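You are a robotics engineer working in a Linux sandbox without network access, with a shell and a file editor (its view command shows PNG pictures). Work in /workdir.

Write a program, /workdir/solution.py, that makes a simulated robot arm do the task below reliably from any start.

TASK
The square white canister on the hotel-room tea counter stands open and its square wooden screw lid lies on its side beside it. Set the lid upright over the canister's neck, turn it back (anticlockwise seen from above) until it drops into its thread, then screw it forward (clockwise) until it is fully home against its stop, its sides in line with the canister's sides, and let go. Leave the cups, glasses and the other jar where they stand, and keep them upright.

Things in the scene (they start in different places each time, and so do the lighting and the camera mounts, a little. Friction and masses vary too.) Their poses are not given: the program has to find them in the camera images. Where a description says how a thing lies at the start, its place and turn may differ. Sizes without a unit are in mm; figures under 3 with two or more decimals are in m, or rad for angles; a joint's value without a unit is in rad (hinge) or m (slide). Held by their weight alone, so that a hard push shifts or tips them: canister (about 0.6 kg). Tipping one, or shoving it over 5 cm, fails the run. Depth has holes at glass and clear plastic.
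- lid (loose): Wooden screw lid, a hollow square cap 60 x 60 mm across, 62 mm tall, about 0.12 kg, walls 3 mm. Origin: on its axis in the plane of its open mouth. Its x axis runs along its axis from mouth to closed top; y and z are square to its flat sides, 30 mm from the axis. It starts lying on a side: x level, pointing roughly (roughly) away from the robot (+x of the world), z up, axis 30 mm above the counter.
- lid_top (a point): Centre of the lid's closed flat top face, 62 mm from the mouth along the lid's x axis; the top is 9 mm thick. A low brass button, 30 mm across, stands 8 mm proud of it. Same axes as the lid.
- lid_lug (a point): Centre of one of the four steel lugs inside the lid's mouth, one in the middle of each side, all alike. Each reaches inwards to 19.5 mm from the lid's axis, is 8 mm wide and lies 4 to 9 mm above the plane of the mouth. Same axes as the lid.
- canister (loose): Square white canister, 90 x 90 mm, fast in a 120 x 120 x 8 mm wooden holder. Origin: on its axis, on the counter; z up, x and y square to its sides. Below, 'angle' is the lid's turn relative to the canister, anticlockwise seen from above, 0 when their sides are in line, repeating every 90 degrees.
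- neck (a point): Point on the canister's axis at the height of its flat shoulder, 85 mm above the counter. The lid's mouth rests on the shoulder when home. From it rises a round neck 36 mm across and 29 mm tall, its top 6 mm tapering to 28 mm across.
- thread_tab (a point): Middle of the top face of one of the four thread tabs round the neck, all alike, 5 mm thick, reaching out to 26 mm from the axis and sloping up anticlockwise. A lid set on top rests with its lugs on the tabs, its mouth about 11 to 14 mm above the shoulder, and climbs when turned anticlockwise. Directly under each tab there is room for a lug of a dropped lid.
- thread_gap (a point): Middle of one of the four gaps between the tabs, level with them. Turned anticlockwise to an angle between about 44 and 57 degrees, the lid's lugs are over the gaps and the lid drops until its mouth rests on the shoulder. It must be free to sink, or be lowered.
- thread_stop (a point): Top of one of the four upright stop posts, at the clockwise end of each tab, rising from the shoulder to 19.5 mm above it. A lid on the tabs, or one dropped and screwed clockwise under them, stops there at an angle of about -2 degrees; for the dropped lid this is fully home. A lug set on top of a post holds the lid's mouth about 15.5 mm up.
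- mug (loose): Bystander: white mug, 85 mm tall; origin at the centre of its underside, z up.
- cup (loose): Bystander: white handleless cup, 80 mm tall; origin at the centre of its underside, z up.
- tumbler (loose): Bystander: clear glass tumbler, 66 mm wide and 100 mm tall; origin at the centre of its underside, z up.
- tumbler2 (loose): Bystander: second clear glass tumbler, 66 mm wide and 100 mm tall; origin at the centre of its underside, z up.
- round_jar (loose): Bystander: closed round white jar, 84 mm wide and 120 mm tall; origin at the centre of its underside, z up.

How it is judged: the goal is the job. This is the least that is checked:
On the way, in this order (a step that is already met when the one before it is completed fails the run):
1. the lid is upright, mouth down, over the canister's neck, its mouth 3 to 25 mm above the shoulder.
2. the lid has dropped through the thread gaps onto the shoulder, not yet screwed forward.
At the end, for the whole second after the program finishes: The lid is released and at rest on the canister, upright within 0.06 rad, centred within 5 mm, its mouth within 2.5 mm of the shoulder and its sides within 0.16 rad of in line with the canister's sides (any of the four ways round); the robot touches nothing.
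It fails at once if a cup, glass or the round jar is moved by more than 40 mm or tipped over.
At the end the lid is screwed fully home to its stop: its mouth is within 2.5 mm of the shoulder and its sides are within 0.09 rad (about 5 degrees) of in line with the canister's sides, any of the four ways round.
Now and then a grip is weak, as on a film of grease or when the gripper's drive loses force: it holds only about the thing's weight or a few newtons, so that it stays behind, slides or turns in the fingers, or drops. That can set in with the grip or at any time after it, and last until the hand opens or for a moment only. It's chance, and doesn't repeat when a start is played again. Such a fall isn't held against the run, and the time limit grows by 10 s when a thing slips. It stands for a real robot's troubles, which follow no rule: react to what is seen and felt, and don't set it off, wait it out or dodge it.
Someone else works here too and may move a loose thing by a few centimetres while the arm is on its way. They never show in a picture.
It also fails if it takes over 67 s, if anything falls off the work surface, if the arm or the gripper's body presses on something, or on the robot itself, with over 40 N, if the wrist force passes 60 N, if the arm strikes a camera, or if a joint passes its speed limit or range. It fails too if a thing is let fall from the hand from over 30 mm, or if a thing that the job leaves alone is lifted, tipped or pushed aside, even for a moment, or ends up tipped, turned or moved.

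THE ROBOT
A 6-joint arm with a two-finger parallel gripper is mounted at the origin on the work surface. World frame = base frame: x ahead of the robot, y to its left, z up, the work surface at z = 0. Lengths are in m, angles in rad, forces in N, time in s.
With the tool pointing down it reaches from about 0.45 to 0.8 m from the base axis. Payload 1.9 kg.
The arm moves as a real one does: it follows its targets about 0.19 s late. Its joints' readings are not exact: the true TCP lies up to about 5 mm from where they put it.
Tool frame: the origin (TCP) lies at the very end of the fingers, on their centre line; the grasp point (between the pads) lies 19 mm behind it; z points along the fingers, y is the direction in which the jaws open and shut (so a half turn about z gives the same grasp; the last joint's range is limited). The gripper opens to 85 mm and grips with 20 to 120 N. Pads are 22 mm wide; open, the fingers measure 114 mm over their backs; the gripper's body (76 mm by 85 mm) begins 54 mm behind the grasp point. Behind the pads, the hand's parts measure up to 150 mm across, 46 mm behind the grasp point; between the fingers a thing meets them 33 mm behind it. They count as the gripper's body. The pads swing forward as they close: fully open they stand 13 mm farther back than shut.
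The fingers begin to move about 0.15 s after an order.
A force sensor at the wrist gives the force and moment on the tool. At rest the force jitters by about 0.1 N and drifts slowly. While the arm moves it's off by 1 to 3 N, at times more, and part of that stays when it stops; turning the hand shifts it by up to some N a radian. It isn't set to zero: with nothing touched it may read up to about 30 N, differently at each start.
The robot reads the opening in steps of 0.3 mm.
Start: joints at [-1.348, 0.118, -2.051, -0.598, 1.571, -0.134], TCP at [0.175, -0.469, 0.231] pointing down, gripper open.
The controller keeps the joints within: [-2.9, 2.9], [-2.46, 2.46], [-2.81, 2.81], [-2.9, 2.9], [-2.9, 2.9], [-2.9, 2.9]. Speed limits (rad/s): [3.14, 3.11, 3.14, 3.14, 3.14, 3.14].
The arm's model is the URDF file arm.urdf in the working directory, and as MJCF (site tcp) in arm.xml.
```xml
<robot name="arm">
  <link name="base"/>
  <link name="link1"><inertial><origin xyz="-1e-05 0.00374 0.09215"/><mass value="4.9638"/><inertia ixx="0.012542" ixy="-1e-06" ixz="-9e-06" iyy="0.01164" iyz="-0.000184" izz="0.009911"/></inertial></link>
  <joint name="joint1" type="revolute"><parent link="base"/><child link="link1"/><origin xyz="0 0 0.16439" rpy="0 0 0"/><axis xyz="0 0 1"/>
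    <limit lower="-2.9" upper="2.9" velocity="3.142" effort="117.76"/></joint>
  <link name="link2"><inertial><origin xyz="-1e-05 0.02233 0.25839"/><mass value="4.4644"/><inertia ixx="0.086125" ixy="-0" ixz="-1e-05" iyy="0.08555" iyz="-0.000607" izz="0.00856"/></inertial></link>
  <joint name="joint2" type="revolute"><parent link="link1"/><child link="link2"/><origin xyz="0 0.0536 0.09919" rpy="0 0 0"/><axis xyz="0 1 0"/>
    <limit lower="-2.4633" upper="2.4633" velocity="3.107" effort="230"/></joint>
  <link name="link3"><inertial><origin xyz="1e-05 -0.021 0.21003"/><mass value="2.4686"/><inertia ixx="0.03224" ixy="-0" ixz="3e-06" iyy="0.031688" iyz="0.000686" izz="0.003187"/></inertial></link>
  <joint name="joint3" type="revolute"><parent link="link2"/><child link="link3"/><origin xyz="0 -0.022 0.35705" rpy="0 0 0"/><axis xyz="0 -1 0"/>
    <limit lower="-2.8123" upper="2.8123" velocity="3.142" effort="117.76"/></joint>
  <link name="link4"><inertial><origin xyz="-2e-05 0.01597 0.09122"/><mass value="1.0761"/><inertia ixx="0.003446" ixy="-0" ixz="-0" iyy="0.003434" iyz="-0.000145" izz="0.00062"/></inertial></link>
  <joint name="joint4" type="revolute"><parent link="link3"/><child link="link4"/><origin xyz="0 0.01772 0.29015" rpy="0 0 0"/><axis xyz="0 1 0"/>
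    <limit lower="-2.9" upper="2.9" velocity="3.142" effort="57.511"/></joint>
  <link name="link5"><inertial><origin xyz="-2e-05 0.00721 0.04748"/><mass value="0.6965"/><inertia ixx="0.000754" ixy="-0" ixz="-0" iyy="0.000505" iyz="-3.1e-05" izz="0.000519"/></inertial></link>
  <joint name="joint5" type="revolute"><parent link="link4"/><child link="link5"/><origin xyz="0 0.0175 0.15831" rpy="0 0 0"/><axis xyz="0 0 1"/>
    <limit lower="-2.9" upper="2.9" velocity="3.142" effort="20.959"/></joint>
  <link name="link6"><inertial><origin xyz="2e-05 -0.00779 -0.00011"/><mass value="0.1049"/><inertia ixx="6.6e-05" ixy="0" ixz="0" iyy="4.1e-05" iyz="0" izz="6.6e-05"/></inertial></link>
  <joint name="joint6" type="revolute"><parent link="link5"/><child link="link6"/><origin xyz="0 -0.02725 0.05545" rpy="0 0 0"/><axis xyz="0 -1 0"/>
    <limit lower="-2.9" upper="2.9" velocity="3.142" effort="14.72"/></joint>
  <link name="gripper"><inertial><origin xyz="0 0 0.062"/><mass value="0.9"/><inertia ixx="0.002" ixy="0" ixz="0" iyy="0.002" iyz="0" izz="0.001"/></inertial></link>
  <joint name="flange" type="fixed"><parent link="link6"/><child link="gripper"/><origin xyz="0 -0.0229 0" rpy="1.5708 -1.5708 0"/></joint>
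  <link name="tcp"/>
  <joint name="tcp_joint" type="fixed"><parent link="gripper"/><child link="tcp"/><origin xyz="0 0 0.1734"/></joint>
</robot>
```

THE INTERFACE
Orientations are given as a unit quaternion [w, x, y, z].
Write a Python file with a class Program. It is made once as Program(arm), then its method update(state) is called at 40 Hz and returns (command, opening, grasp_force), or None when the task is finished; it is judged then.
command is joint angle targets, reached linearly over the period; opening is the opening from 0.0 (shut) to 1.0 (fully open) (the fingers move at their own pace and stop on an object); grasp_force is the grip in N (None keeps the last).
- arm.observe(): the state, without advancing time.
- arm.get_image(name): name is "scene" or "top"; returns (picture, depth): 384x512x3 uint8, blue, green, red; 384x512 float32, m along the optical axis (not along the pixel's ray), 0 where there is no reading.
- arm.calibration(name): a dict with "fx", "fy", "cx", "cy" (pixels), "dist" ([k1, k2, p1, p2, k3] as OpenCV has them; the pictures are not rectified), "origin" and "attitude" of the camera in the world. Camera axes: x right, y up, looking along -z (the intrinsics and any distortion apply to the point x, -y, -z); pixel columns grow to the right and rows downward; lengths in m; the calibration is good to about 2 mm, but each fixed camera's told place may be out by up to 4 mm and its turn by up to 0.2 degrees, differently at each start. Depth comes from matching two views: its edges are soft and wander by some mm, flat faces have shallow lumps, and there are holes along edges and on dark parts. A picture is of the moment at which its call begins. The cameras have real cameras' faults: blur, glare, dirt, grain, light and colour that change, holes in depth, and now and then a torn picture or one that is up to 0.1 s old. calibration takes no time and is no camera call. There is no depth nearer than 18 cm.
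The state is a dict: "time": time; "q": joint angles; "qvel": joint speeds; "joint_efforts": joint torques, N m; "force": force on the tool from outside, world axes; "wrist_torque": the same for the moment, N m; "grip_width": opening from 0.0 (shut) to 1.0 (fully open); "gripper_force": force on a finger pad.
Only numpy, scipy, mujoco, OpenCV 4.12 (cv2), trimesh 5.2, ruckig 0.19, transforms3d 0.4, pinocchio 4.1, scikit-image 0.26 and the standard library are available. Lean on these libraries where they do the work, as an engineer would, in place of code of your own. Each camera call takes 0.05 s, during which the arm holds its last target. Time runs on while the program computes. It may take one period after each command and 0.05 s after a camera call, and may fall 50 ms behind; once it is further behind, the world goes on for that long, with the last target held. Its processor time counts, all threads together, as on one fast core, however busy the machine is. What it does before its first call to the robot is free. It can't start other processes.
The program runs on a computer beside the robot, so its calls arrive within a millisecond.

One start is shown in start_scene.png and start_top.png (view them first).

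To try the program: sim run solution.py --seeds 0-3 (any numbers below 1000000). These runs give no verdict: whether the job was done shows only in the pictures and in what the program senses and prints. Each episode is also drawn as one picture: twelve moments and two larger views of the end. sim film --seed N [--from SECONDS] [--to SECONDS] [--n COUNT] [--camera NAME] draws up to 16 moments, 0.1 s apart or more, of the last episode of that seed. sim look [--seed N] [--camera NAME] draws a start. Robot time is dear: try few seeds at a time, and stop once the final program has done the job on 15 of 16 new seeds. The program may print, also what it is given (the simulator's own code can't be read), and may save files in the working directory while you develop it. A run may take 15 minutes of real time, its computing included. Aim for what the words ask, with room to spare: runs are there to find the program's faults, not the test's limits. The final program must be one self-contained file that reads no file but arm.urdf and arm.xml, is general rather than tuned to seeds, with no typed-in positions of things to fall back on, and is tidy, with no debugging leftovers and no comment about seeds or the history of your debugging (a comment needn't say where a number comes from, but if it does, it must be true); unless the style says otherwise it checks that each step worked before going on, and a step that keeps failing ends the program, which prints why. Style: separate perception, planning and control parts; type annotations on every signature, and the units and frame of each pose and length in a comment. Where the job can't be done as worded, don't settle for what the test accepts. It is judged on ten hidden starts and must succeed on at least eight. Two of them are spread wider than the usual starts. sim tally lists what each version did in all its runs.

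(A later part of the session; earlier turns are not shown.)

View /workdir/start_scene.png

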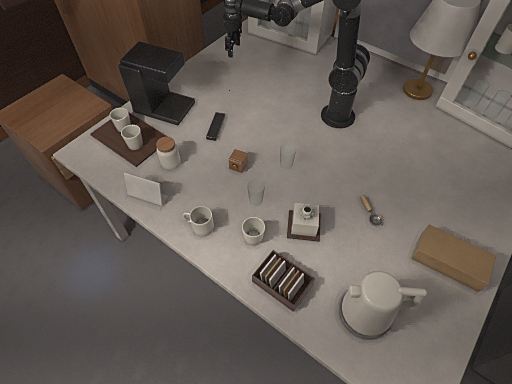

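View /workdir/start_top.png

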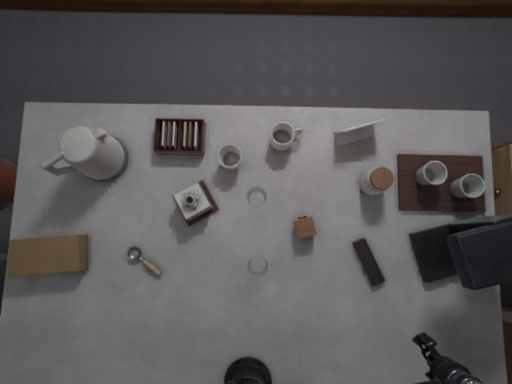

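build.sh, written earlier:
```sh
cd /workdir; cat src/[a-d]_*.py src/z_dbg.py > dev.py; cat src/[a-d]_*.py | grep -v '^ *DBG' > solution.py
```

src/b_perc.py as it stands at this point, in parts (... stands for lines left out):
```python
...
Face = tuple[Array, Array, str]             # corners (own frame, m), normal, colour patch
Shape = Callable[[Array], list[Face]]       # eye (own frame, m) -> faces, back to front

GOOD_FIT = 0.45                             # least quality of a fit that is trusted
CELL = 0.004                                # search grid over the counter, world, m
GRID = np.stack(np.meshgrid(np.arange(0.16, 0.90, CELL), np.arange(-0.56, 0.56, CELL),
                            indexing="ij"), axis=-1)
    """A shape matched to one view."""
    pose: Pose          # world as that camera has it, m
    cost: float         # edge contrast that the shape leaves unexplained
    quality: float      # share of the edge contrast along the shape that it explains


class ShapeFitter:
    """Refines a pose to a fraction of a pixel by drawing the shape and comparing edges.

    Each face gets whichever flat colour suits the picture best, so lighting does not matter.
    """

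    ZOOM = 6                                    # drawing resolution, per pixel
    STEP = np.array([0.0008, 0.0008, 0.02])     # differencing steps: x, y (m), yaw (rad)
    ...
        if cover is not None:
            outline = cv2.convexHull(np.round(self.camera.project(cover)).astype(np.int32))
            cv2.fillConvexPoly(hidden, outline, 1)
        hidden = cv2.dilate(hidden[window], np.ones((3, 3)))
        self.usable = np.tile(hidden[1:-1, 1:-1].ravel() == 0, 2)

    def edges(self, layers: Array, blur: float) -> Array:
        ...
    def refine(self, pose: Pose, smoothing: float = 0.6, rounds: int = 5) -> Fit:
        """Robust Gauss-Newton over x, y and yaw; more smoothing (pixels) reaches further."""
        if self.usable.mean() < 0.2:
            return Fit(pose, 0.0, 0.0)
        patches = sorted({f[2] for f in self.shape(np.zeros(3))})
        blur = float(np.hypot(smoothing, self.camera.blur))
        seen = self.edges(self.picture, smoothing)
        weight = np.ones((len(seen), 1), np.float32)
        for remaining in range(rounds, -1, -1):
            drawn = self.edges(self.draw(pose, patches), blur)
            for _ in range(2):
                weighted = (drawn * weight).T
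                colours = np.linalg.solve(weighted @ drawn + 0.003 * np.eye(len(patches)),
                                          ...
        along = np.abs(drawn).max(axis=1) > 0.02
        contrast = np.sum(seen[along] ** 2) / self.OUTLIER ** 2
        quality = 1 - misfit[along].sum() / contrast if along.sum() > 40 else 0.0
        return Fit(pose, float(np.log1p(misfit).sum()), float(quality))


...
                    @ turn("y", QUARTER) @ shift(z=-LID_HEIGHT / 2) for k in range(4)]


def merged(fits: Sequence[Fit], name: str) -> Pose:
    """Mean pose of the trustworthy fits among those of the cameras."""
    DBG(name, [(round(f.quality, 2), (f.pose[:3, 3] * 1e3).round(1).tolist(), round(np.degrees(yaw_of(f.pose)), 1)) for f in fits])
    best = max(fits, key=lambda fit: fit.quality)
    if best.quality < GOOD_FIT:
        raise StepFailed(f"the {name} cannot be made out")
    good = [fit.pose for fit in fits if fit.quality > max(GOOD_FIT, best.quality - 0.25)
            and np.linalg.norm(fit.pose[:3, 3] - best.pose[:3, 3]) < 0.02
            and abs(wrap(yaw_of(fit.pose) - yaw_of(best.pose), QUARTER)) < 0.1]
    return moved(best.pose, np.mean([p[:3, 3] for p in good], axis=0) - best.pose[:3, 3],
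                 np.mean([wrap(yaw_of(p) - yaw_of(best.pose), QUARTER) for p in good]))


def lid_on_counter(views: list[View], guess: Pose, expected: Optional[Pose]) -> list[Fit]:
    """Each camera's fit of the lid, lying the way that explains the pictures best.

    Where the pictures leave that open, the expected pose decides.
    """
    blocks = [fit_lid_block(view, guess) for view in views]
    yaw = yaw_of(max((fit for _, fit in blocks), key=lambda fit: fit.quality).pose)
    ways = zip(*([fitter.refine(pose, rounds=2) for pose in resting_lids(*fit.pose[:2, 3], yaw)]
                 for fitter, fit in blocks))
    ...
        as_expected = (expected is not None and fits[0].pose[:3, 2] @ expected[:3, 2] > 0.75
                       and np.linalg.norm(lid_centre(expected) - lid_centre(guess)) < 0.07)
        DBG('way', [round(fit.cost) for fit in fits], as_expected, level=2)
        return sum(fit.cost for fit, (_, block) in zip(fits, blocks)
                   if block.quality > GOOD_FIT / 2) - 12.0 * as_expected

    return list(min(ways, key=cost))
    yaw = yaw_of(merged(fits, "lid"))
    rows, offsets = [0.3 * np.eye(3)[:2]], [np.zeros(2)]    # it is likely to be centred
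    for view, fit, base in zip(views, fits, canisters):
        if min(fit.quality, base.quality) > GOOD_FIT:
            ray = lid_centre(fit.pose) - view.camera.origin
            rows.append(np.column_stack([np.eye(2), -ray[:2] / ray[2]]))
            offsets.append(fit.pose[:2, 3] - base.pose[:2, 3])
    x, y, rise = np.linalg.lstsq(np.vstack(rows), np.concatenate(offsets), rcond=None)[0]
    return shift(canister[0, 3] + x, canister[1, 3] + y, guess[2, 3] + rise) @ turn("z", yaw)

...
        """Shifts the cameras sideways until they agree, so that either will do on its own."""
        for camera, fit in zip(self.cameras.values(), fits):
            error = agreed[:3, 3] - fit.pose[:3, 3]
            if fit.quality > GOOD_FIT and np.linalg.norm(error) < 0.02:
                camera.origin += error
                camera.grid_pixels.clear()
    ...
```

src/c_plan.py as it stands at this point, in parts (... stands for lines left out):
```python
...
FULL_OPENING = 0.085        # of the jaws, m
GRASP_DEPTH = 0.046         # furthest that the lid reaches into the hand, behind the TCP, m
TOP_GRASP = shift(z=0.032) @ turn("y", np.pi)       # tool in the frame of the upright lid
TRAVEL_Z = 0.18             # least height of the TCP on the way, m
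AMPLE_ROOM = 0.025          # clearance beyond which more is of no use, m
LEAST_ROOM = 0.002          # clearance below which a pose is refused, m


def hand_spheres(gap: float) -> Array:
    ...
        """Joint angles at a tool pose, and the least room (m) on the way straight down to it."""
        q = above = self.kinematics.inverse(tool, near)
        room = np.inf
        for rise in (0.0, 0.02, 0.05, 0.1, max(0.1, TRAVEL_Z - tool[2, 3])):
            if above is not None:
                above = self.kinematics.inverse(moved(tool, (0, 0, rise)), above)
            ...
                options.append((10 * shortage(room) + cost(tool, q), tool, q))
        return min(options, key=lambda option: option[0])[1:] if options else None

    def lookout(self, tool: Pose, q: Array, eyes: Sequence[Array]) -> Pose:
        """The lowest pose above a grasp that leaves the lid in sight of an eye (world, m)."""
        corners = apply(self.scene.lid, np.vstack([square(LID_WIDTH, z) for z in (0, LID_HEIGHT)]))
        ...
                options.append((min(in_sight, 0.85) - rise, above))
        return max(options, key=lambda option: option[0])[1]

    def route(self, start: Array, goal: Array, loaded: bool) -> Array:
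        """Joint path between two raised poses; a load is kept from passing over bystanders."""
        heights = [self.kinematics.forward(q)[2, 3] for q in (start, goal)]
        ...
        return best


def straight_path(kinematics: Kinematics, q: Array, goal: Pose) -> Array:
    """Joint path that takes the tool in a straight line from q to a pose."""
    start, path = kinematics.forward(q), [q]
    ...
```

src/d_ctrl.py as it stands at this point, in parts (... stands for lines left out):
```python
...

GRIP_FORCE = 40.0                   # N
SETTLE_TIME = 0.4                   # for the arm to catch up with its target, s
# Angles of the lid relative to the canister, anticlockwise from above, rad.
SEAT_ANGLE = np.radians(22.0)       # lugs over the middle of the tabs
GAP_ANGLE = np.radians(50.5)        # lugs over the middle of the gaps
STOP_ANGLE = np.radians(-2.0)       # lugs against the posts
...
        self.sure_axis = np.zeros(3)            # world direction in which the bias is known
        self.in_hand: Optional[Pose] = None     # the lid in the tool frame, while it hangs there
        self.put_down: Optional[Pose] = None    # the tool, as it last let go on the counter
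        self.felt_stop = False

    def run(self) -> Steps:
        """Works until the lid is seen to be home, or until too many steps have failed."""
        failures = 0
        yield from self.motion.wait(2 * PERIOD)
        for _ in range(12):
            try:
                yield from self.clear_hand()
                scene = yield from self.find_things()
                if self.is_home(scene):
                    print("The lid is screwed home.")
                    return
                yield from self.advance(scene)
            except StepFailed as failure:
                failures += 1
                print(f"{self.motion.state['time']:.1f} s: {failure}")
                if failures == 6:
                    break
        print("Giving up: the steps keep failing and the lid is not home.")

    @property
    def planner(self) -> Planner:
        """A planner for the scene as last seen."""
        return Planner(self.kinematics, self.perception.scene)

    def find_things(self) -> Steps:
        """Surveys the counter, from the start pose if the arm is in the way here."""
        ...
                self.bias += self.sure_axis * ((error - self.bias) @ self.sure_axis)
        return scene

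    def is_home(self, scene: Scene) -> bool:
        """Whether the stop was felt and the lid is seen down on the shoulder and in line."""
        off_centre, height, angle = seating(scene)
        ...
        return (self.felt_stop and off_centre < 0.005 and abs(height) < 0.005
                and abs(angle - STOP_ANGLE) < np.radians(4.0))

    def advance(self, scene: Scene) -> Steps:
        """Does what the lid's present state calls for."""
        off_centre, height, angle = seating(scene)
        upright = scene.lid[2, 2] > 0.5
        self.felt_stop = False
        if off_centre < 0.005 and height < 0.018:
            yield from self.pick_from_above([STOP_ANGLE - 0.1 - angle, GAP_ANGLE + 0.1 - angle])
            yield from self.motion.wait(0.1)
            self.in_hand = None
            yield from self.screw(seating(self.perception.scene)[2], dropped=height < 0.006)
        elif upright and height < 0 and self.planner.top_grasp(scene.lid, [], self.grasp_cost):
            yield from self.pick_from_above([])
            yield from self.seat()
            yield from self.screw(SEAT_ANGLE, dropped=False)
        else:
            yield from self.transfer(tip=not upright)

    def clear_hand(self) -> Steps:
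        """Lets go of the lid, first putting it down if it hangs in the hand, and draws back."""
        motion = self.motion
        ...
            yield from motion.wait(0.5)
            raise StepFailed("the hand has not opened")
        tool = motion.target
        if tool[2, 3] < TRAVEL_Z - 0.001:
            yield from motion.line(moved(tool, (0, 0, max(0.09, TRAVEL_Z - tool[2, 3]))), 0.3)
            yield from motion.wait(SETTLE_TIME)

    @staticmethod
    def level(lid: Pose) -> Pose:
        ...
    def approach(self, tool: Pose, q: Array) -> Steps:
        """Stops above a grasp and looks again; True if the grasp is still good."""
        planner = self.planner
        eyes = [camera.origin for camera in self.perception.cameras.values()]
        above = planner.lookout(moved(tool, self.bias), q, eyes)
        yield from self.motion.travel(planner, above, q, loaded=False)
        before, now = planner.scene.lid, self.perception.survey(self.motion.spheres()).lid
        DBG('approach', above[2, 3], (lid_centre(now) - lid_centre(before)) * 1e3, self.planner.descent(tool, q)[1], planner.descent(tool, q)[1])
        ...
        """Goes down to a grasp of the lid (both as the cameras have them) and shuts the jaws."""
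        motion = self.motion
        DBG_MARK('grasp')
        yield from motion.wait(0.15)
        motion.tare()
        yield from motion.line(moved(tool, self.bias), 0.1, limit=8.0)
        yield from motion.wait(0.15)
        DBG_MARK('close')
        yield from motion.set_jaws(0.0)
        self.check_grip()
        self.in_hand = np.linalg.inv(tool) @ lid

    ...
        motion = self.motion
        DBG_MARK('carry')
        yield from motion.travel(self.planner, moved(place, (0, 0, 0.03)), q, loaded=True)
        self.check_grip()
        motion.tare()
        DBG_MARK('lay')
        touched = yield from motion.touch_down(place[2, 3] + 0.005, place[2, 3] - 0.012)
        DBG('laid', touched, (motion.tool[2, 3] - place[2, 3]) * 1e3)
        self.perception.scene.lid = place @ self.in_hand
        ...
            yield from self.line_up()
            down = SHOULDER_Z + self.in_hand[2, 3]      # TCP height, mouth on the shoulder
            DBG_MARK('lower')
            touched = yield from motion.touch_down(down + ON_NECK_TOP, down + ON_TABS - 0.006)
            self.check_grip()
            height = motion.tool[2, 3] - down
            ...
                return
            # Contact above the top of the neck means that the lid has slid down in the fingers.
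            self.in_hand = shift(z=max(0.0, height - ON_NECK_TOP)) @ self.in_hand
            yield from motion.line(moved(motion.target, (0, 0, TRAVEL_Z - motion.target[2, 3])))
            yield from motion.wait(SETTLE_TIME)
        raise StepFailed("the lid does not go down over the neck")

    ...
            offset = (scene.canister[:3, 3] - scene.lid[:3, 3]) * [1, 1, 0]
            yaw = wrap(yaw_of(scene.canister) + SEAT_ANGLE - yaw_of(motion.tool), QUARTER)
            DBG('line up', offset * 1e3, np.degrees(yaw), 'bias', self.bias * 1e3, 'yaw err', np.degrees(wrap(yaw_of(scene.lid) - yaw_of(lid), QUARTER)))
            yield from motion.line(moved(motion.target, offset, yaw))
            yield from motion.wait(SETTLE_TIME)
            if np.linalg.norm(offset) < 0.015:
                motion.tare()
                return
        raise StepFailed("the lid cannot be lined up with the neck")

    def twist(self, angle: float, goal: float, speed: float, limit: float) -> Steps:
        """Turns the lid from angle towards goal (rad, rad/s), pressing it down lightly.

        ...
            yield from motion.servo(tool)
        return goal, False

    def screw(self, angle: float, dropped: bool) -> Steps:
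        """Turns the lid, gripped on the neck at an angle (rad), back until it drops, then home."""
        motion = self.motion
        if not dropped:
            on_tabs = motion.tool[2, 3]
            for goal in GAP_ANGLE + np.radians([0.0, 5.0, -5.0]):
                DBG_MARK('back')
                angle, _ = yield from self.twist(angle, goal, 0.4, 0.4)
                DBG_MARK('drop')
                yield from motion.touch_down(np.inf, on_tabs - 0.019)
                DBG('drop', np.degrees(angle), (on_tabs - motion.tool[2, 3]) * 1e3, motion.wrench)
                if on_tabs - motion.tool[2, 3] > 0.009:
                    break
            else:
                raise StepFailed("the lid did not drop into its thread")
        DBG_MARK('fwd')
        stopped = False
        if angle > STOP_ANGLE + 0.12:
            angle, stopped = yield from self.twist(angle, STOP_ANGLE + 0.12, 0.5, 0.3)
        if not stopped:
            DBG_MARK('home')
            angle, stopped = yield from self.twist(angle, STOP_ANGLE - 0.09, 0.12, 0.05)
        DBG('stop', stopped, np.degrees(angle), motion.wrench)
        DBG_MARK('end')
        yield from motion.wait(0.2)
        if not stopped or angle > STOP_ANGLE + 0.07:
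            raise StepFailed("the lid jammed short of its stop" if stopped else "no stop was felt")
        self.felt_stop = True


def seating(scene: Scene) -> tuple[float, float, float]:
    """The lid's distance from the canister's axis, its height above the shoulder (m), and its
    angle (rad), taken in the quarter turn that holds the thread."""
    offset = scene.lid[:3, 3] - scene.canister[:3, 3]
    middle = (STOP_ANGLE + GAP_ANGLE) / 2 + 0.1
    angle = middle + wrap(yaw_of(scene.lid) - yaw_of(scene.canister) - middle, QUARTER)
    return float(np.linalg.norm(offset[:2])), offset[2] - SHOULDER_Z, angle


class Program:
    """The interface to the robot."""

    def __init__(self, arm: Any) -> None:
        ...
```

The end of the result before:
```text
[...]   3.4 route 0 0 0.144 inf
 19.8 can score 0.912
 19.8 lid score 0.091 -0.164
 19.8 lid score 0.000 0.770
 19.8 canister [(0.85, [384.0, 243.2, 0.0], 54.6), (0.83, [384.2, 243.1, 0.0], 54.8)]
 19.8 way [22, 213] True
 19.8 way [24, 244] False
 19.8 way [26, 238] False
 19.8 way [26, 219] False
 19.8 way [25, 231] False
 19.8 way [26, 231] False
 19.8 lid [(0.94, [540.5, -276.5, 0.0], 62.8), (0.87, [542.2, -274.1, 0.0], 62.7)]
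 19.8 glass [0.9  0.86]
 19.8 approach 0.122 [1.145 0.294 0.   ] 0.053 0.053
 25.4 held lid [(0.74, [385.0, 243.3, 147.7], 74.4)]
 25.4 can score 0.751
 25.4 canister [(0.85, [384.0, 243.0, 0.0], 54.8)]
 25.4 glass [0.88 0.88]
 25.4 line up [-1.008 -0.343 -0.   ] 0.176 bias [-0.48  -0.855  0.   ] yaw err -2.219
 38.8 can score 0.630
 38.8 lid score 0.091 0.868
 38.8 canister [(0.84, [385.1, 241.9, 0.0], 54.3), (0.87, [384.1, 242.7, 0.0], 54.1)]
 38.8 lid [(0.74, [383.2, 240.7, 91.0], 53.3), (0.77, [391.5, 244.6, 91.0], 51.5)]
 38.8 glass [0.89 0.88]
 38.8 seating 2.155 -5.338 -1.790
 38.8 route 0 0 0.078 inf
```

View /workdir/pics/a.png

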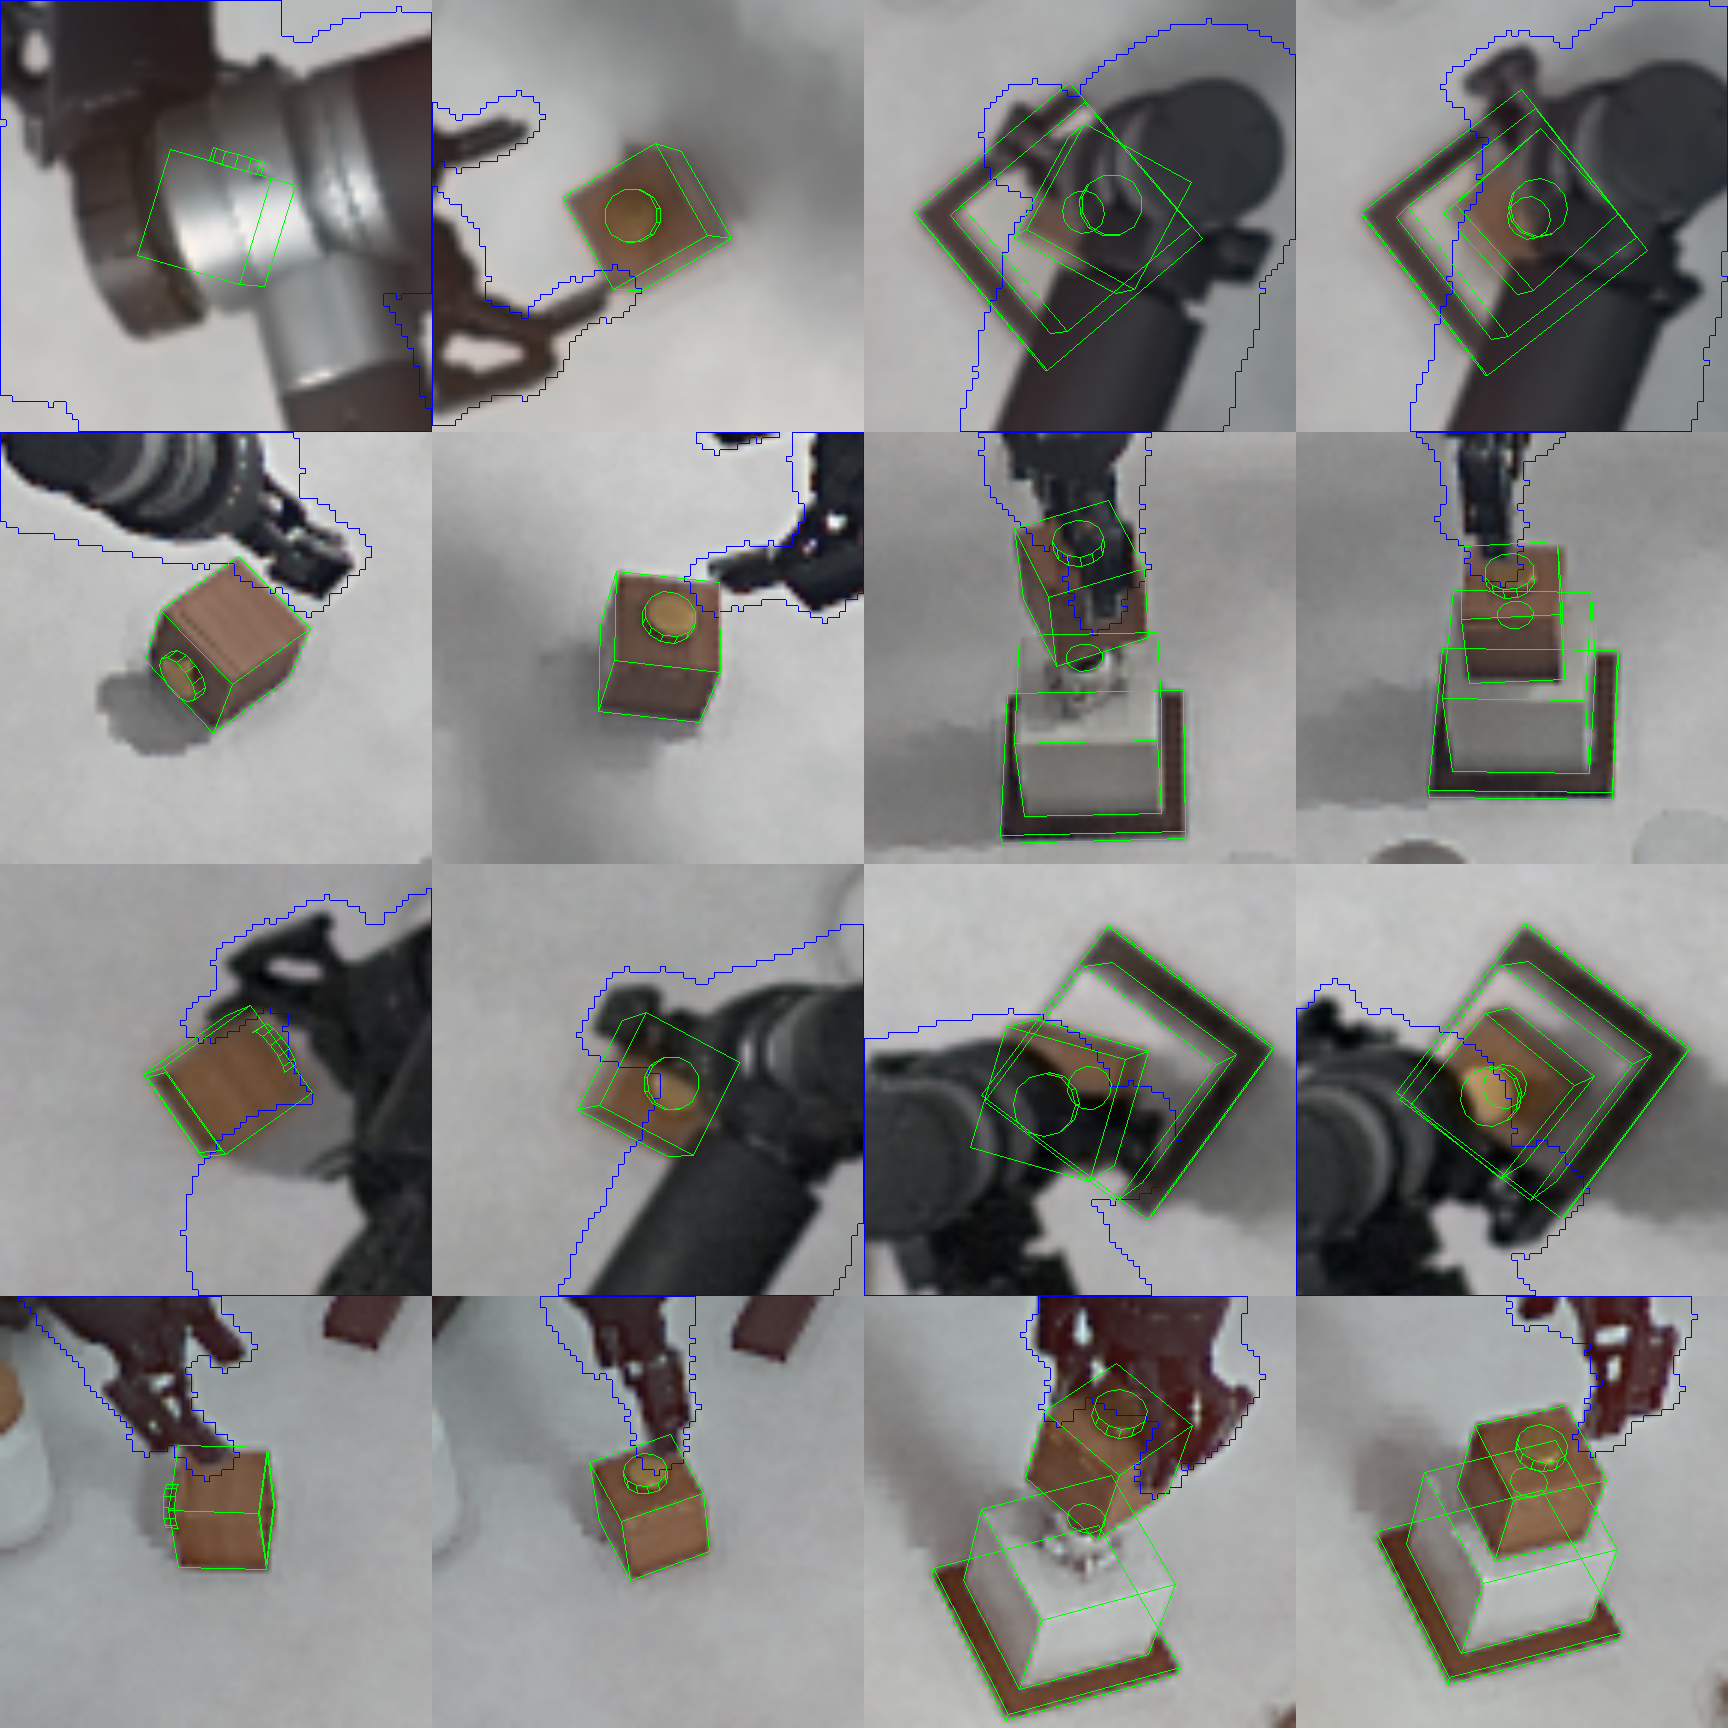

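```bash
cd /workdir; cat > ed.py <<'E'
def edit(fn,*pairs):
    s=open('/workdir/src/'+fn).read()
    for p in pairs:
        if len(p)==2:
            assert s.count(p[0])==1,(s.count(p[0]),p[0]); s=s.replace(*p)
        else:
            a=s.index(p[0]);b=s.index(p[1],a); s=s[:a]+p[2]+s[b:]
    open('/workdir/src/'+fn,'w').write(s)
E
python3 - <<'E'
from ed import edit
edit('b_perc.py',
('''that it explains

''','''that it explains
    in_sight: float     # share of the shape that nothing hides

    @property
    def trust(self) -> float:
        """Weight of this fit against another camera's; 0 if it is not to be used."""
        return self.quality * self.in_sight ** 3 * (self.quality > 0.45 and self.in_sight > 0.2)

'''),
('''GOOD_FIT = 0.45                             # least quality of a fit that is trusted
''',''),
('''        hidden = cv2.dilate(hidden[window], np.ones((3, 3)))
''','''        self.in_sight = hidden[window] == 0
        hidden = cv2.dilate(hidden[window], np.ones((3, 3)))
'''),
("return Fit(pose, 0.0, 0.0)","return Fit(pose, 0.0, 0.0, 0.0)"),
('''            drawn = self.edges(self.draw(pose, patches), blur)
''','''            layers = self.draw(pose, patches)
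            drawn = self.edges(layers, blur)
'''),
("        return Fit(pose, float(np.log1p(misfit).sum()), float(quality))",
"""        in_sight = layers[self.in_sight].sum() / max(layers.sum(), 1)
        return Fit(pose, float(np.log1p(misfit).sum()), float(quality), float(in_sight))"""),
("def merged(","def lid_on_counter",'''def merged(fits: Sequence[Fit], name: str) -> Pose:
    """Weighted mean pose of the most trusted fit and of those that agree with it."""
    DBG(name, [(round(f.quality, 2), round(f.in_sight, 2), (f.pose[:3, 3] * 1e3).round(1).tolist(), round(np.degrees(yaw_of(f.pose)), 1)) for f in fits])
    best = max(fits, key=lambda fit: fit.trust)
    if best.trust == 0:
        raise StepFailed(f"the {name} cannot be made out")
    offsets = np.array([[*(fit.pose[:3, 3] - best.pose[:3, 3]),
                         wrap(yaw_of(fit.pose) - yaw_of(best.pose), QUARTER)] for fit in fits])
    agree = np.all(np.abs(offsets) < [0.02, 0.02, 0.02, 0.1], axis=1)
    mean = np.average(offsets, axis=0, weights=agree * [fit.trust for fit in fits])
    return moved(best.pose, mean[:3], mean[3])


'''),
("max((fit for _, fit in blocks), key=lambda fit: fit.quality).pose)","max((fit for _, fit in blocks), key=lambda f: f.quality * f.in_sight).pose)"),
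('''        return sum(fit.cost for fit, (_, block) in zip(fits, blocks)
                   if block.quality > GOOD_FIT / 2) - 12.0 * as_expected''','''        return sum(fit.cost for fit in fits) - 12.0 * as_expected'''),
('''        if min(fit.quality, base.quality) > GOOD_FIT:
            ray = lid_centre(fit.pose) - view.camera.origin
            rows.append(np.column_stack([np.eye(2), -ray[:2] / ray[2]]))
            offsets.append(fit.pose[:2, 3] - base.pose[:2, 3])
''','''        if fit.trust > 0.5 * max(other.trust for other in fits):
            ray = lid_centre(fit.pose) - view.camera.origin
            rows.append(np.column_stack([np.eye(2), -ray[:2] / ray[2]]))
            offsets.append(fit.pose[:2, 3] - (base.pose if base.trust else canister)[:2, 3])
'''),
("if fit.quality > GOOD_FIT and np","if fit.trust and np"),
)
edit('c_plan.py',
("    def lookout(","    def route(",'''    def lookout(self, tool: Pose, q: Array, eye: Array) -> Pose:
        """The nearest pose above a grasp that leaves the lid in sight of an eye (world, m)."""
        corners = apply(self.scene.lid, np.vstack([square(LID_WIDTH, z) for z in (0, LID_HEIGHT)]))
        rays = (corners - eye) / np.linalg.norm(corners - eye, axis=1, keepdims=True)
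        away = rays[0, :2] / np.linalg.norm(rays[0, :2])
        options = [(-np.inf, moved(tool, (0, 0, 0.1)))]
        for rise, aside in product(APPROACH_RISE + np.arange(5) * 0.025, (0, 0.025, 0.05, 0.075)):
            above = moved(tool, (*(aside * away), rise))
            above_q, room = self.descent(above, q)
            if above_q is not None:
                spheres = self.kinematics.spheres(above_q, FULL_OPENING)
                miss = np.linalg.norm(np.cross(rays[:, None], spheres[:, :3] - eye), axis=-1)
                in_sight = np.mean((miss - spheres[:, 3]).min(axis=1) > 0.006)
                options.append((min(in_sight, 0.75) - np.hypot(rise, aside) - 4 * shortage(room),
                                above))
        return max(options, key=lambda option: option[0])[1]

'''),
("    def route(","def straight_path",'''    def crossing(self, start: Array, goal: Array, lift: float, swing: float) -> Optional[Array]:
        """Level joint path, bulging by lift upwards and by swing away from the base (m)."""
        heights = [self.kinematics.forward(q)[2, 3] for q in (start, goal)]
        path = [start]
        for share in np.linspace(0, 1, 17)[1:-1]:
            q = start + share * (goal - start)
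            tool, bulge = self.kinematics.forward(q), np.sin(np.pi * share)
            tool[:2, 3] *= 1 + bulge * swing / np.linalg.norm(tool[:2, 3])
            tool[2, 3] = np.interp(share, (0, 1), heights) + bulge * lift
            path.append(self.kinematics.inverse(tool, q))
            if path[-1] is None:
                return None
        return np.array(path + [goal])

    def hazard(self, path: Array, loaded: bool) -> float:
        """Cost of a joint path's nearness to things, and of carrying the lid over bystanders."""
        room, over = min(self.room(q) for q in path[1:-1]), np.inf
        if loaded:
            points = np.array([self.kinematics.forward(q)[:3, 3] for q in path[1:-1]])
            room = min(room, self.solids.query(points)[0].min() - 0.045)
            over = self.bystanders.query(points[:, :2])[0].min()
        return 10 * shortage(room) + 12 * max(0.0, 0.07 - over) if room > LEAST_ROOM else np.inf

    def route(self, q: Array, goal: Pose, near: Array, loaded: bool) -> list[Array]:
        """Joint paths up, across and down, from q to a tool pose with joint angles near near."""
        kinematics = self.kinematics
        start = kinematics.forward(q)
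        short = np.linalg.norm(goal[:2, 3] - start[:2, 3]) < 0.12
        best_cost, best = np.inf, None
        for height in (HOP_Z, TRAVEL_Z) if short else (TRAVEL_Z,):
            first, last = (moved(p, (0, 0, max(0.0, height - p[2, 3]))) for p in (start, goal))
            up = straight_path(kinematics, q, first)
            down = straight_path(kinematics, straight_path(kinematics, near, last)[-1], goal)
            for lift, swing in product((0, 0.06, 0.15), (0, -0.04, 0.04, -0.08, 0.08, 0.12)):
                cost = height + 4 * lift + 3 * abs(swing)
                across = self.crossing(up[-1], down[0], lift, swing) if cost < best_cost else None
                if across is not None:
                    cost += self.hazard(across, loaded)
                    if cost < best_cost:
                        best_cost, best = cost, [up, across, down]
                        DBG('route', height, lift, swing, cost)
        if best is None:
            raise StepFailed("there is no clear route for the arm")
        return best


'''),
('''TRAVEL_Z = 0.18             # least height of the TCP on the way, m
''','''TRAVEL_Z = 0.18             # least height of the TCP on the way, m
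HOP_Z = 0.085               # the same for a short way over open counter, m
APPROACH_RISE = 0.07        # above a grasp, at which the fingers are clear of the lid, m
'''),
("for rise in (0.0, 0.02, 0.05, 0.1, max(0.1, TRAVEL_Z - tool[2, 3])):","for rise in np.array([0.0, 0.15, 0.35, 0.6, 1.0]) * max(0.02, TRAVEL_Z - tool[2, 3]):"),
)
edit('d_ctrl.py',
("    def line(","class Job",'''    def line(self, goal: Pose) -> Steps:
        """Moves the tool straight to a pose and lets it settle."""
        path = straight_path(self.kinematics, self.q, goal)
        yield from self.follow(timed(self.kinematics, path, 0.3))
        yield from self.wait(SETTLE_TIME)

    def travel(self, planner: Planner, goal: Pose, near: Array, loaded: bool) -> Steps:
        """Goes up, across and down to a tool pose whose joint angles are near the given ones."""
        paths = planner.route(self.q, goal, near, loaded)
        up, across, down = (timed(self.kinematics, path, speed)
                            for path, speed in zip(paths, (0.3, 0.5, 0.3)))
        yield from self.follow(blended(blended(up, across), down))
        yield from self.wait(SETTLE_TIME)

    def reach_down(self, goal: Pose) -> Steps:
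        """Goes level to above a tool pose and then down to it, feeling for anything in the way."""
        above = moved(goal, (0, 0, self.target[2, 3] - goal[2, 3]))
        across = timed(self.kinematics, straight_path(self.kinematics, self.q, above), 0.25)
        down = timed(self.kinematics, straight_path(self.kinematics, across[-1], goal), 0.07)
        yield from self.wait(0.1)
        self.tare()
        yield from self.follow(blended(across, down), limit=10.0)

    def touch_down(self, expected: float, beyond: float) -> Steps:
        """Lowers the tool until something carries it, ever slower as contact gets more likely.

        False if nothing does within beyond (m) past the expected TCP height (world, m).
        """
        tool, patience = self.target, round(SETTLE_TIME / PERIOD)
        while self.wrench[2] < (3.0 if tool[2, 3] < expected + 0.003 else 6.0):
            left = tool[2, 3] - expected
            if left > -beyond:
                speed = np.interp(left, (0.002, 0.005, 0.012, 0.02), (0.005, 0.012, 0.012, 0.035))
                tool[2, 3] -= speed * PERIOD
            elif (patience := patience - 1) < 0:
                return False
            yield from self.servo(tool)
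        tool[2, 3] = self.tool[2, 3]
        yield from self.servo(tool)
        yield from self.wait(0.2)
        return True

    def twist(self, angle: float, speed: float, limit: float) -> Steps:
        """Turns the tool about the vertical (rad, rad/s), rising if it is pushed up hard.

        Returns whether the resisting moment passed the limit (N m), which ends the turn, and
        the moment that was usual on the way.
        """
        tool, moments = self.target, []
        ceiling, count = tool[2, 3] + 0.004, int(abs(angle) / (speed * PERIOD)) + 1
        for _ in range(count):
            pushed_up = self.wrench[2] > 12.0 and tool[2, 3] < ceiling
            tool = moved(tool, (0, 0, 0.003 * PERIOD * pushed_up), angle / count)
            yield from self.servo(tool)
            moments.append(-np.sign(angle) * self.wrench[5])
            if moments[-1] > limit:
                break
        return moments[-1] > limit, float(np.median(moments[-25:]))

    def close(self) -> Steps:
        """Shuts the jaws on the lid, slowly enough to centre it without a knock."""
        for self.opening in np.linspace(1.0, (LID_WIDTH - 0.004) / FULL_OPENING, 16):
            yield from self.wait(PERIOD)
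        yield from self.set_jaws(0.0)

    def set_jaws(self, opening: float) -> Steps:
        """Orders an opening (0..1) and waits until the fingers have come to rest."""
        self.opening = opening
        yield from self.wait(0.25)
        for _ in range(15):
            before = self.gap
            yield from self.wait(0.1)
            if abs(self.gap - before) < 0.0005:
                break


'''),
("    def run(self)","    @property\n    def planner",'''    def run(self) -> Steps:
        """Works until the lid is home, or until too many steps have failed."""
        failures = 0
        yield from self.motion.wait(2 * PERIOD)
        for _ in range(12):
            try:
                yield from self.clear_hand()
                scene = yield from self.find_things()
                if self.screwed and is_home(scene) and (self.felt_stop or self.screwed > 1):
                    print("The lid is home" + ("." if self.felt_stop else ", judged by eye alone."))
                    return
                if self.screwed and self.motion.state["time"] > LAST_TRY_TIME and (
                        self.felt_stop or is_home(scene)):
                    print("Eye and touch disagree on whether the lid is home, and time is up.")
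                    return
                yield from self.advance(scene)
            except StepFailed as failure:
                failures += 1
                print(f"{self.motion.state['time']:.1f} s: {failure}")
                if failures == 6:
                    break
        print("Giving up: the steps keep failing.")

'''),
('''        self.felt_stop = False

''','''        self.screwed = 0                        # how often the lid has been turned forward
        self.felt_stop = False                  # whether the last turn ended against the stop

'''),
("    def is_home(","    def clear_hand",'''    def advance(self, scene: Scene) -> Steps:
        """Does what the lid's present state calls for."""
        off_centre, height, angle = seating(scene)
        upright = scene.lid[2, 2] > 0.5
        self.felt_stop = False
        if off_centre < 0.007 and height < ON_TABS + 0.006:
            yield from self.pick_from_above([STOP_ANGLE - 0.1 - angle, GAP_ANGLE + 0.1 - angle])
            self.in_hand = None
            yield from self.screw(angle, dropped=height < ON_TABS / 2)
        elif upright and height < -0.04 and self.planner.top_grasp(scene.lid, [], self.grasp_cost):
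            yield from self.pick_from_above([])
            yield from self.seat()
            yield from self.screw(SEAT_ANGLE, dropped=False)
        else:
            yield from self.transfer(tip=not upright)

'''),
('''            yield from motion.line(moved(tool, (0, 0, max(0.09, TRAVEL_Z - tool[2, 3]))), 0.3)
            yield from motion.wait(SETTLE_TIME)
''','''            yield from motion.line(moved(tool, (0, 0, max(0.1, 0.16 - tool[2, 3]))))
'''),
("if tool[2, 3] < TRAVEL_Z - 0.001:","if tool[2, 3] < TRAVEL_Z + 0.01:"),
('''        eyes = [camera.origin for camera in self.perception.cameras.values()]
        above = planner.lookout(moved(tool, self.bias), q, eyes)
''','''        above = planner.lookout(moved(tool, self.bias), q, self.perception.cameras["scene"].origin)
'''),
("        yield from motion.wait(0.15)\n        motion.tare()","        self.check_grip()",'''        yield from motion.reach_down(moved(tool, self.bias))
        DBG_MARK('close')
        yield from motion.close()
'''),
("touch_down(place[2, 3] + 0.005, place[2, 3] - 0.012)","touch_down(place[2, 3], 0.008)"),
("touch_down(down + ON_NECK_TOP, down + ON_TABS - 0.006)","touch_down(down + ON_TABS, 0.005)"),
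('''TRAVEL_Z - motion.target[2, 3])))
            yield from motion.wait(SETTLE_TIME)
''','''TRAVEL_Z - motion.target[2, 3])))
'''),
('''offset, yaw))
            yield from motion.wait(SETTLE_TIME)
''','''offset, yaw))
'''),
("    def twist(self, angle: float, goal","def seating",'''    def screw(self, angle: float, dropped: bool) -> Steps:
        """Turns the lid, gripped on the neck at an angle (rad), back until it drops, then home."""
        motion = self.motion
        in_line = yaw_of(motion.target) - angle     # the tool's yaw at angle 0, rad

        def way_to(goal: float) -> float:
            return wrap(in_line + goal - yaw_of(motion.target))

        if not dropped:
            on_tabs = motion.tool[2, 3]
            for goal in GAP_ANGLE + np.radians([0.0, 6.0, -6.0]):
                DBG_MARK('back')
                yield from motion.twist(way_to(goal), 0.45, JAM_MOMENT)
                yield from motion.wait(0.15)
                DBG_MARK('drop')
                if not (yield from motion.touch_down(on_tabs - ON_TABS, 0.005)):
                    raise StepFailed("the shoulder was not felt under the lid")
                DBG('drop', np.degrees(goal), (on_tabs - motion.tool[2, 3]) * 1e3, motion.wrench)
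                if on_tabs - motion.tool[2, 3] > 0.008:
                    break
            else:
                raise StepFailed("the lid was not felt to drop into its thread")
        DBG_MARK('fwd')
        self.screwed += 1
        drag = 0.006 * abs(motion.wrench[2])        # of the lid on the shoulder, N m
        if way_to(STOP_ANGLE) < -0.3:
            jammed, drag = yield from motion.twist(way_to(STOP_ANGLE + 0.1), 0.55, JAM_MOMENT)
            if jammed:
                raise StepFailed("the lid jammed short of its stop")
        if way_to(STOP_ANGLE) < -0.04:
            yield from motion.twist(way_to(STOP_ANGLE + 0.03), 0.15, JAM_MOMENT)
        DBG_MARK('home')
        self.felt_stop, _ = yield from motion.twist(way_to(STOP_ANGLE - 0.13), 0.12, drag + 0.028)
        DBG('stop', self.felt_stop, np.degrees(wrap(yaw_of(motion.tool) - in_line)), drag, motion.wrench)
        DBG_MARK('end')
        yield from motion.wait(0.2)
        if not self.felt_stop:
            raise StepFailed("no stop was felt")


'''),
('''    return float(np.linalg.norm(offset[:2])), offset[2] - SHOULDER_Z, angle
''','''    DBG('seating', np.linalg.norm(offset[:2]) * 1e3, (offset[2] - SHOULDER_Z) * 1e3, np.degrees(angle))
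    return float(np.linalg.norm(offset[:2])), offset[2] - SHOULDER_Z, angle


def is_home(scene: Scene) -> bool:
    """Whether the lid is seen down on the shoulder, centred and at the angle of its stop."""
    off_centre, height, angle = seating(scene)
    return off_centre < 0.005 and abs(height) < ON_TABS / 2 and abs(angle - STOP_ANGLE) < 0.075
'''),
('''# Angles of the lid''','''JAM_MOMENT = 0.35                   # about the lid's axis, N m
LAST_TRY_TIME = 55.0                # after which there is none left to screw once more, s
# Angles of the lid'''),
("np.radians(22.0)       # lugs over the middle of the tabs","np.radians(22.0)       # lugs over the tabs, clear of posts and gaps"),
)
E
sh build.sh; sim run dev.py --seeds 0-3
```

```text
seed 0: ran (35.49 s, 3.29 s of it while the program computed)
  peaks (forces smoothed over 0.04 s; joint_speed as a share of its limit): {'wrist_N': 7.97, 'joint_speed': 0.51}
  printed:
      0.1 transfer 2.878 lean 20.000 70.000 room 0.018 0.025 [ 0.565 -0.153  0.033] [-0.199  0.705 -1.816 -0.629  1.433 -0.39 ] [-0.754  0.969 -2.011 -1.077  2.771 -1.926]
      3.7 approach 0.092 [-1.482 -0.023  0.   ] 0.018 0.018
     11.8 laid True -1.093
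     13.5 put error [4.456 1.839 0.   ]
     16.8 approach 0.102 [ 0.598 -0.821  0.   ] 0.053 0.053
     21.9 line up [ 3.149  2.016 -0.   ] -0.130 bias [2.904 0.925 0.   ] yaw err 0.190
     25.9 seated True 14.211 [-0.673  0.03   5.273  0.033  0.211 -0.007]
     29.3 drop 50.500 13.501 [-2.71  -2.614  5.407 -0.254  0.276 -0.026]
     31.6 stop True -1.013 0.029 [1.551 0.856 8.764 0.266 0.109 0.059]
     33.5 seating 1.063 -2.320 -2.342
    The lid is home.
    log 47440
seed 1: ran (36.79 s, 3.67 s of it while the program computed)
  peaks (forces smoothed over 0.04 s; joint_speed as a share of its limit): {'wrist_N': 8.15, 'joint_speed': 0.51}
  printed:
      0.1 transfer 0.476 lean 40.000 50.000 room 0.040 0.045 [0.542 0.296 0.032] [ 0.28   1.007 -1.049  0.127  1.93   0.465] [ 0.666  0.949 -1.705 -0.897  0.713  1.815]
      4.7 approach 0.095 [-1.479  0.76   0.   ] 0.040 0.040
     12.7 laid True 1.672
     14.4 put error [ 2.534 -0.247 -0.   ]
     17.6 approach 0.102 [0.797 1.167 0.   ] 0.053 0.053
     23.2 line up [ 4.301 -0.734 -0.   ] -0.433 bias [ 3.298 -0.007  0.   ] yaw err -1.505
     27.2 seated True 14.032 [-1.737  0.625  4.75   0.169  0.417 -0.003]
     30.6 drop 50.500 13.504 [-0.695  2.555  5.112 -0.038  0.257 -0.011]
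     32.8 stop True -0.290 0.035 [-2.526  0.101  9.221  0.554  0.167  0.067]
     34.7 seating 0.387 -1.971 -0.743
    The lid is home.
    log 46798
seed 2: ran (37.97 s, 4.14 s of it while the program computed)
  peaks (forces smoothed over 0.04 s; joint_speed as a share of its limit): {'wrist_N': 8.48, 'joint_speed': 0.51}; upsets: ['lid was moved 19 mm at 2.4 s']
  printed:
      0.1 transfer 0.748 lean 30.000 60.000 room 0.041 0.041 [ 0.537 -0.285  0.032] [-0.633  0.895 -1.287 -0.109  1.727  0.276] [-0.284  0.963 -1.686 -0.756  0.555  1.945]
      3.6 approach 0.094 [16.11  -9.643  0.   ] 0.041 0.041
      3.6 transfer 0.762 lean 30.000 60.000 room 0.030 0.041 [ 0.537 -0.285  0.032] [-0.631  0.942 -1.187 -0.056  1.729  0.28 ] [-0.284  0.963 -1.686 -0.756  0.555  1.945]
      5.5 approach 0.094 [0.7   0.791 0.   ] 0.030 0.030
     13.5 laid True 0.035
     15.2 put error [-0.022 -4.272  0.   ]
     18.3 approach 0.102 [1.261 1.617 0.   ] 0.053 0.053
     24.0 line up [-1.567 -0.168 -0.   ] 0.123 bias [-0.58  -0.673  0.   ] yaw err -1.043
     28.1 seated True 13.520 [-1.175 -0.221  6.44  -0.03   0.237 -0.008]
     31.4 drop 50.500 13.504 [-1.98  -0.04   6.533 -0.005  0.439  0.009]
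     33.8 stop True -1.766 0.042 [-1.744 -0.858  8.762  0.181  0.288  0.075]
     35.9 seating 0.642 -4.467 -1.486
    The lid is home.
    log 49493
seed 3: ran (45.93 s, 4.93 s of it while the program computed)
  peaks (forces smoothed over 0.04 s; joint_speed as a share of its limit): {'wrist_N': 7.35, 'joint_speed': 0.51}; upsets: ['lid was moved 25 mm at 2.6 s']
  printed:
      0.1 transfer 3.428 lean 0.000 0.000 room 0.032 0.035 [0.583 0.136 0.014] [ 0.015  0.846 -1.859 -1.134  1.571  0.341] [ 0.117  0.834 -1.895 -1.158  1.571  1.101]
      4.1 approach 0.084 [-13.696  21.32    0.   ] 0.032 0.032
      4.1 transfer 1.970 lean 20.000 70.000 room 0.029 0.025 [0.582 0.132 0.033] [ 0.01   0.804 -1.577 -0.479  1.684  0.317] [ 0.457  0.962 -1.636 -0.488  0.41   2.149]
      6.4 approach 0.092 [-0.102 -0.028  0.   ] 0.029 0.029
     14.2 laid True 2.710
     15.9 put error [-0.37   1.412  0.   ]
     19.3 approach 0.102 [-0.166  0.921  0.   ] 0.053 0.053
     24.6 line up [-0.193  1.832 -0.   ] 0.153 bias [0.497 2.687 0.   ] yaw err 2.481
     28.5 seated True 13.784 [-0.611  0.15   5.577  0.111  0.121 -0.002]
     31.8 drop 50.500 13.510 [-1.414  0.727  4.831  0.242  0.143  0.011]
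     33.9 stop True 0.340 0.036 [-0.165  1.52   7.317  0.513 -0.095  0.064]
     35.9 seating 0.129 -0.976 2.314
     35.9 seating 0.129 -0.976 2.314
     38.7 approach 0.186 [-0.607  0.258 -0.079] 0.024 0.024
     41.9 stop True 0.917 0.021 [-0.101 -0.15   7.37   0.16   0.13   0.055]
     43.8 seating 0.516 -2.321 0.377
    The lid is home.
    log 49312
seed 0 drawn, picture: /workdir/pics/film_16_0.png
seed 1 drawn, picture: /workdir/pics/film_16_1.png
seed 2 drawn, picture: /workdir/pics/film_16_2.png
seed 3 drawn, picture: /workdir/pics/film_16_3.png
4 run
```

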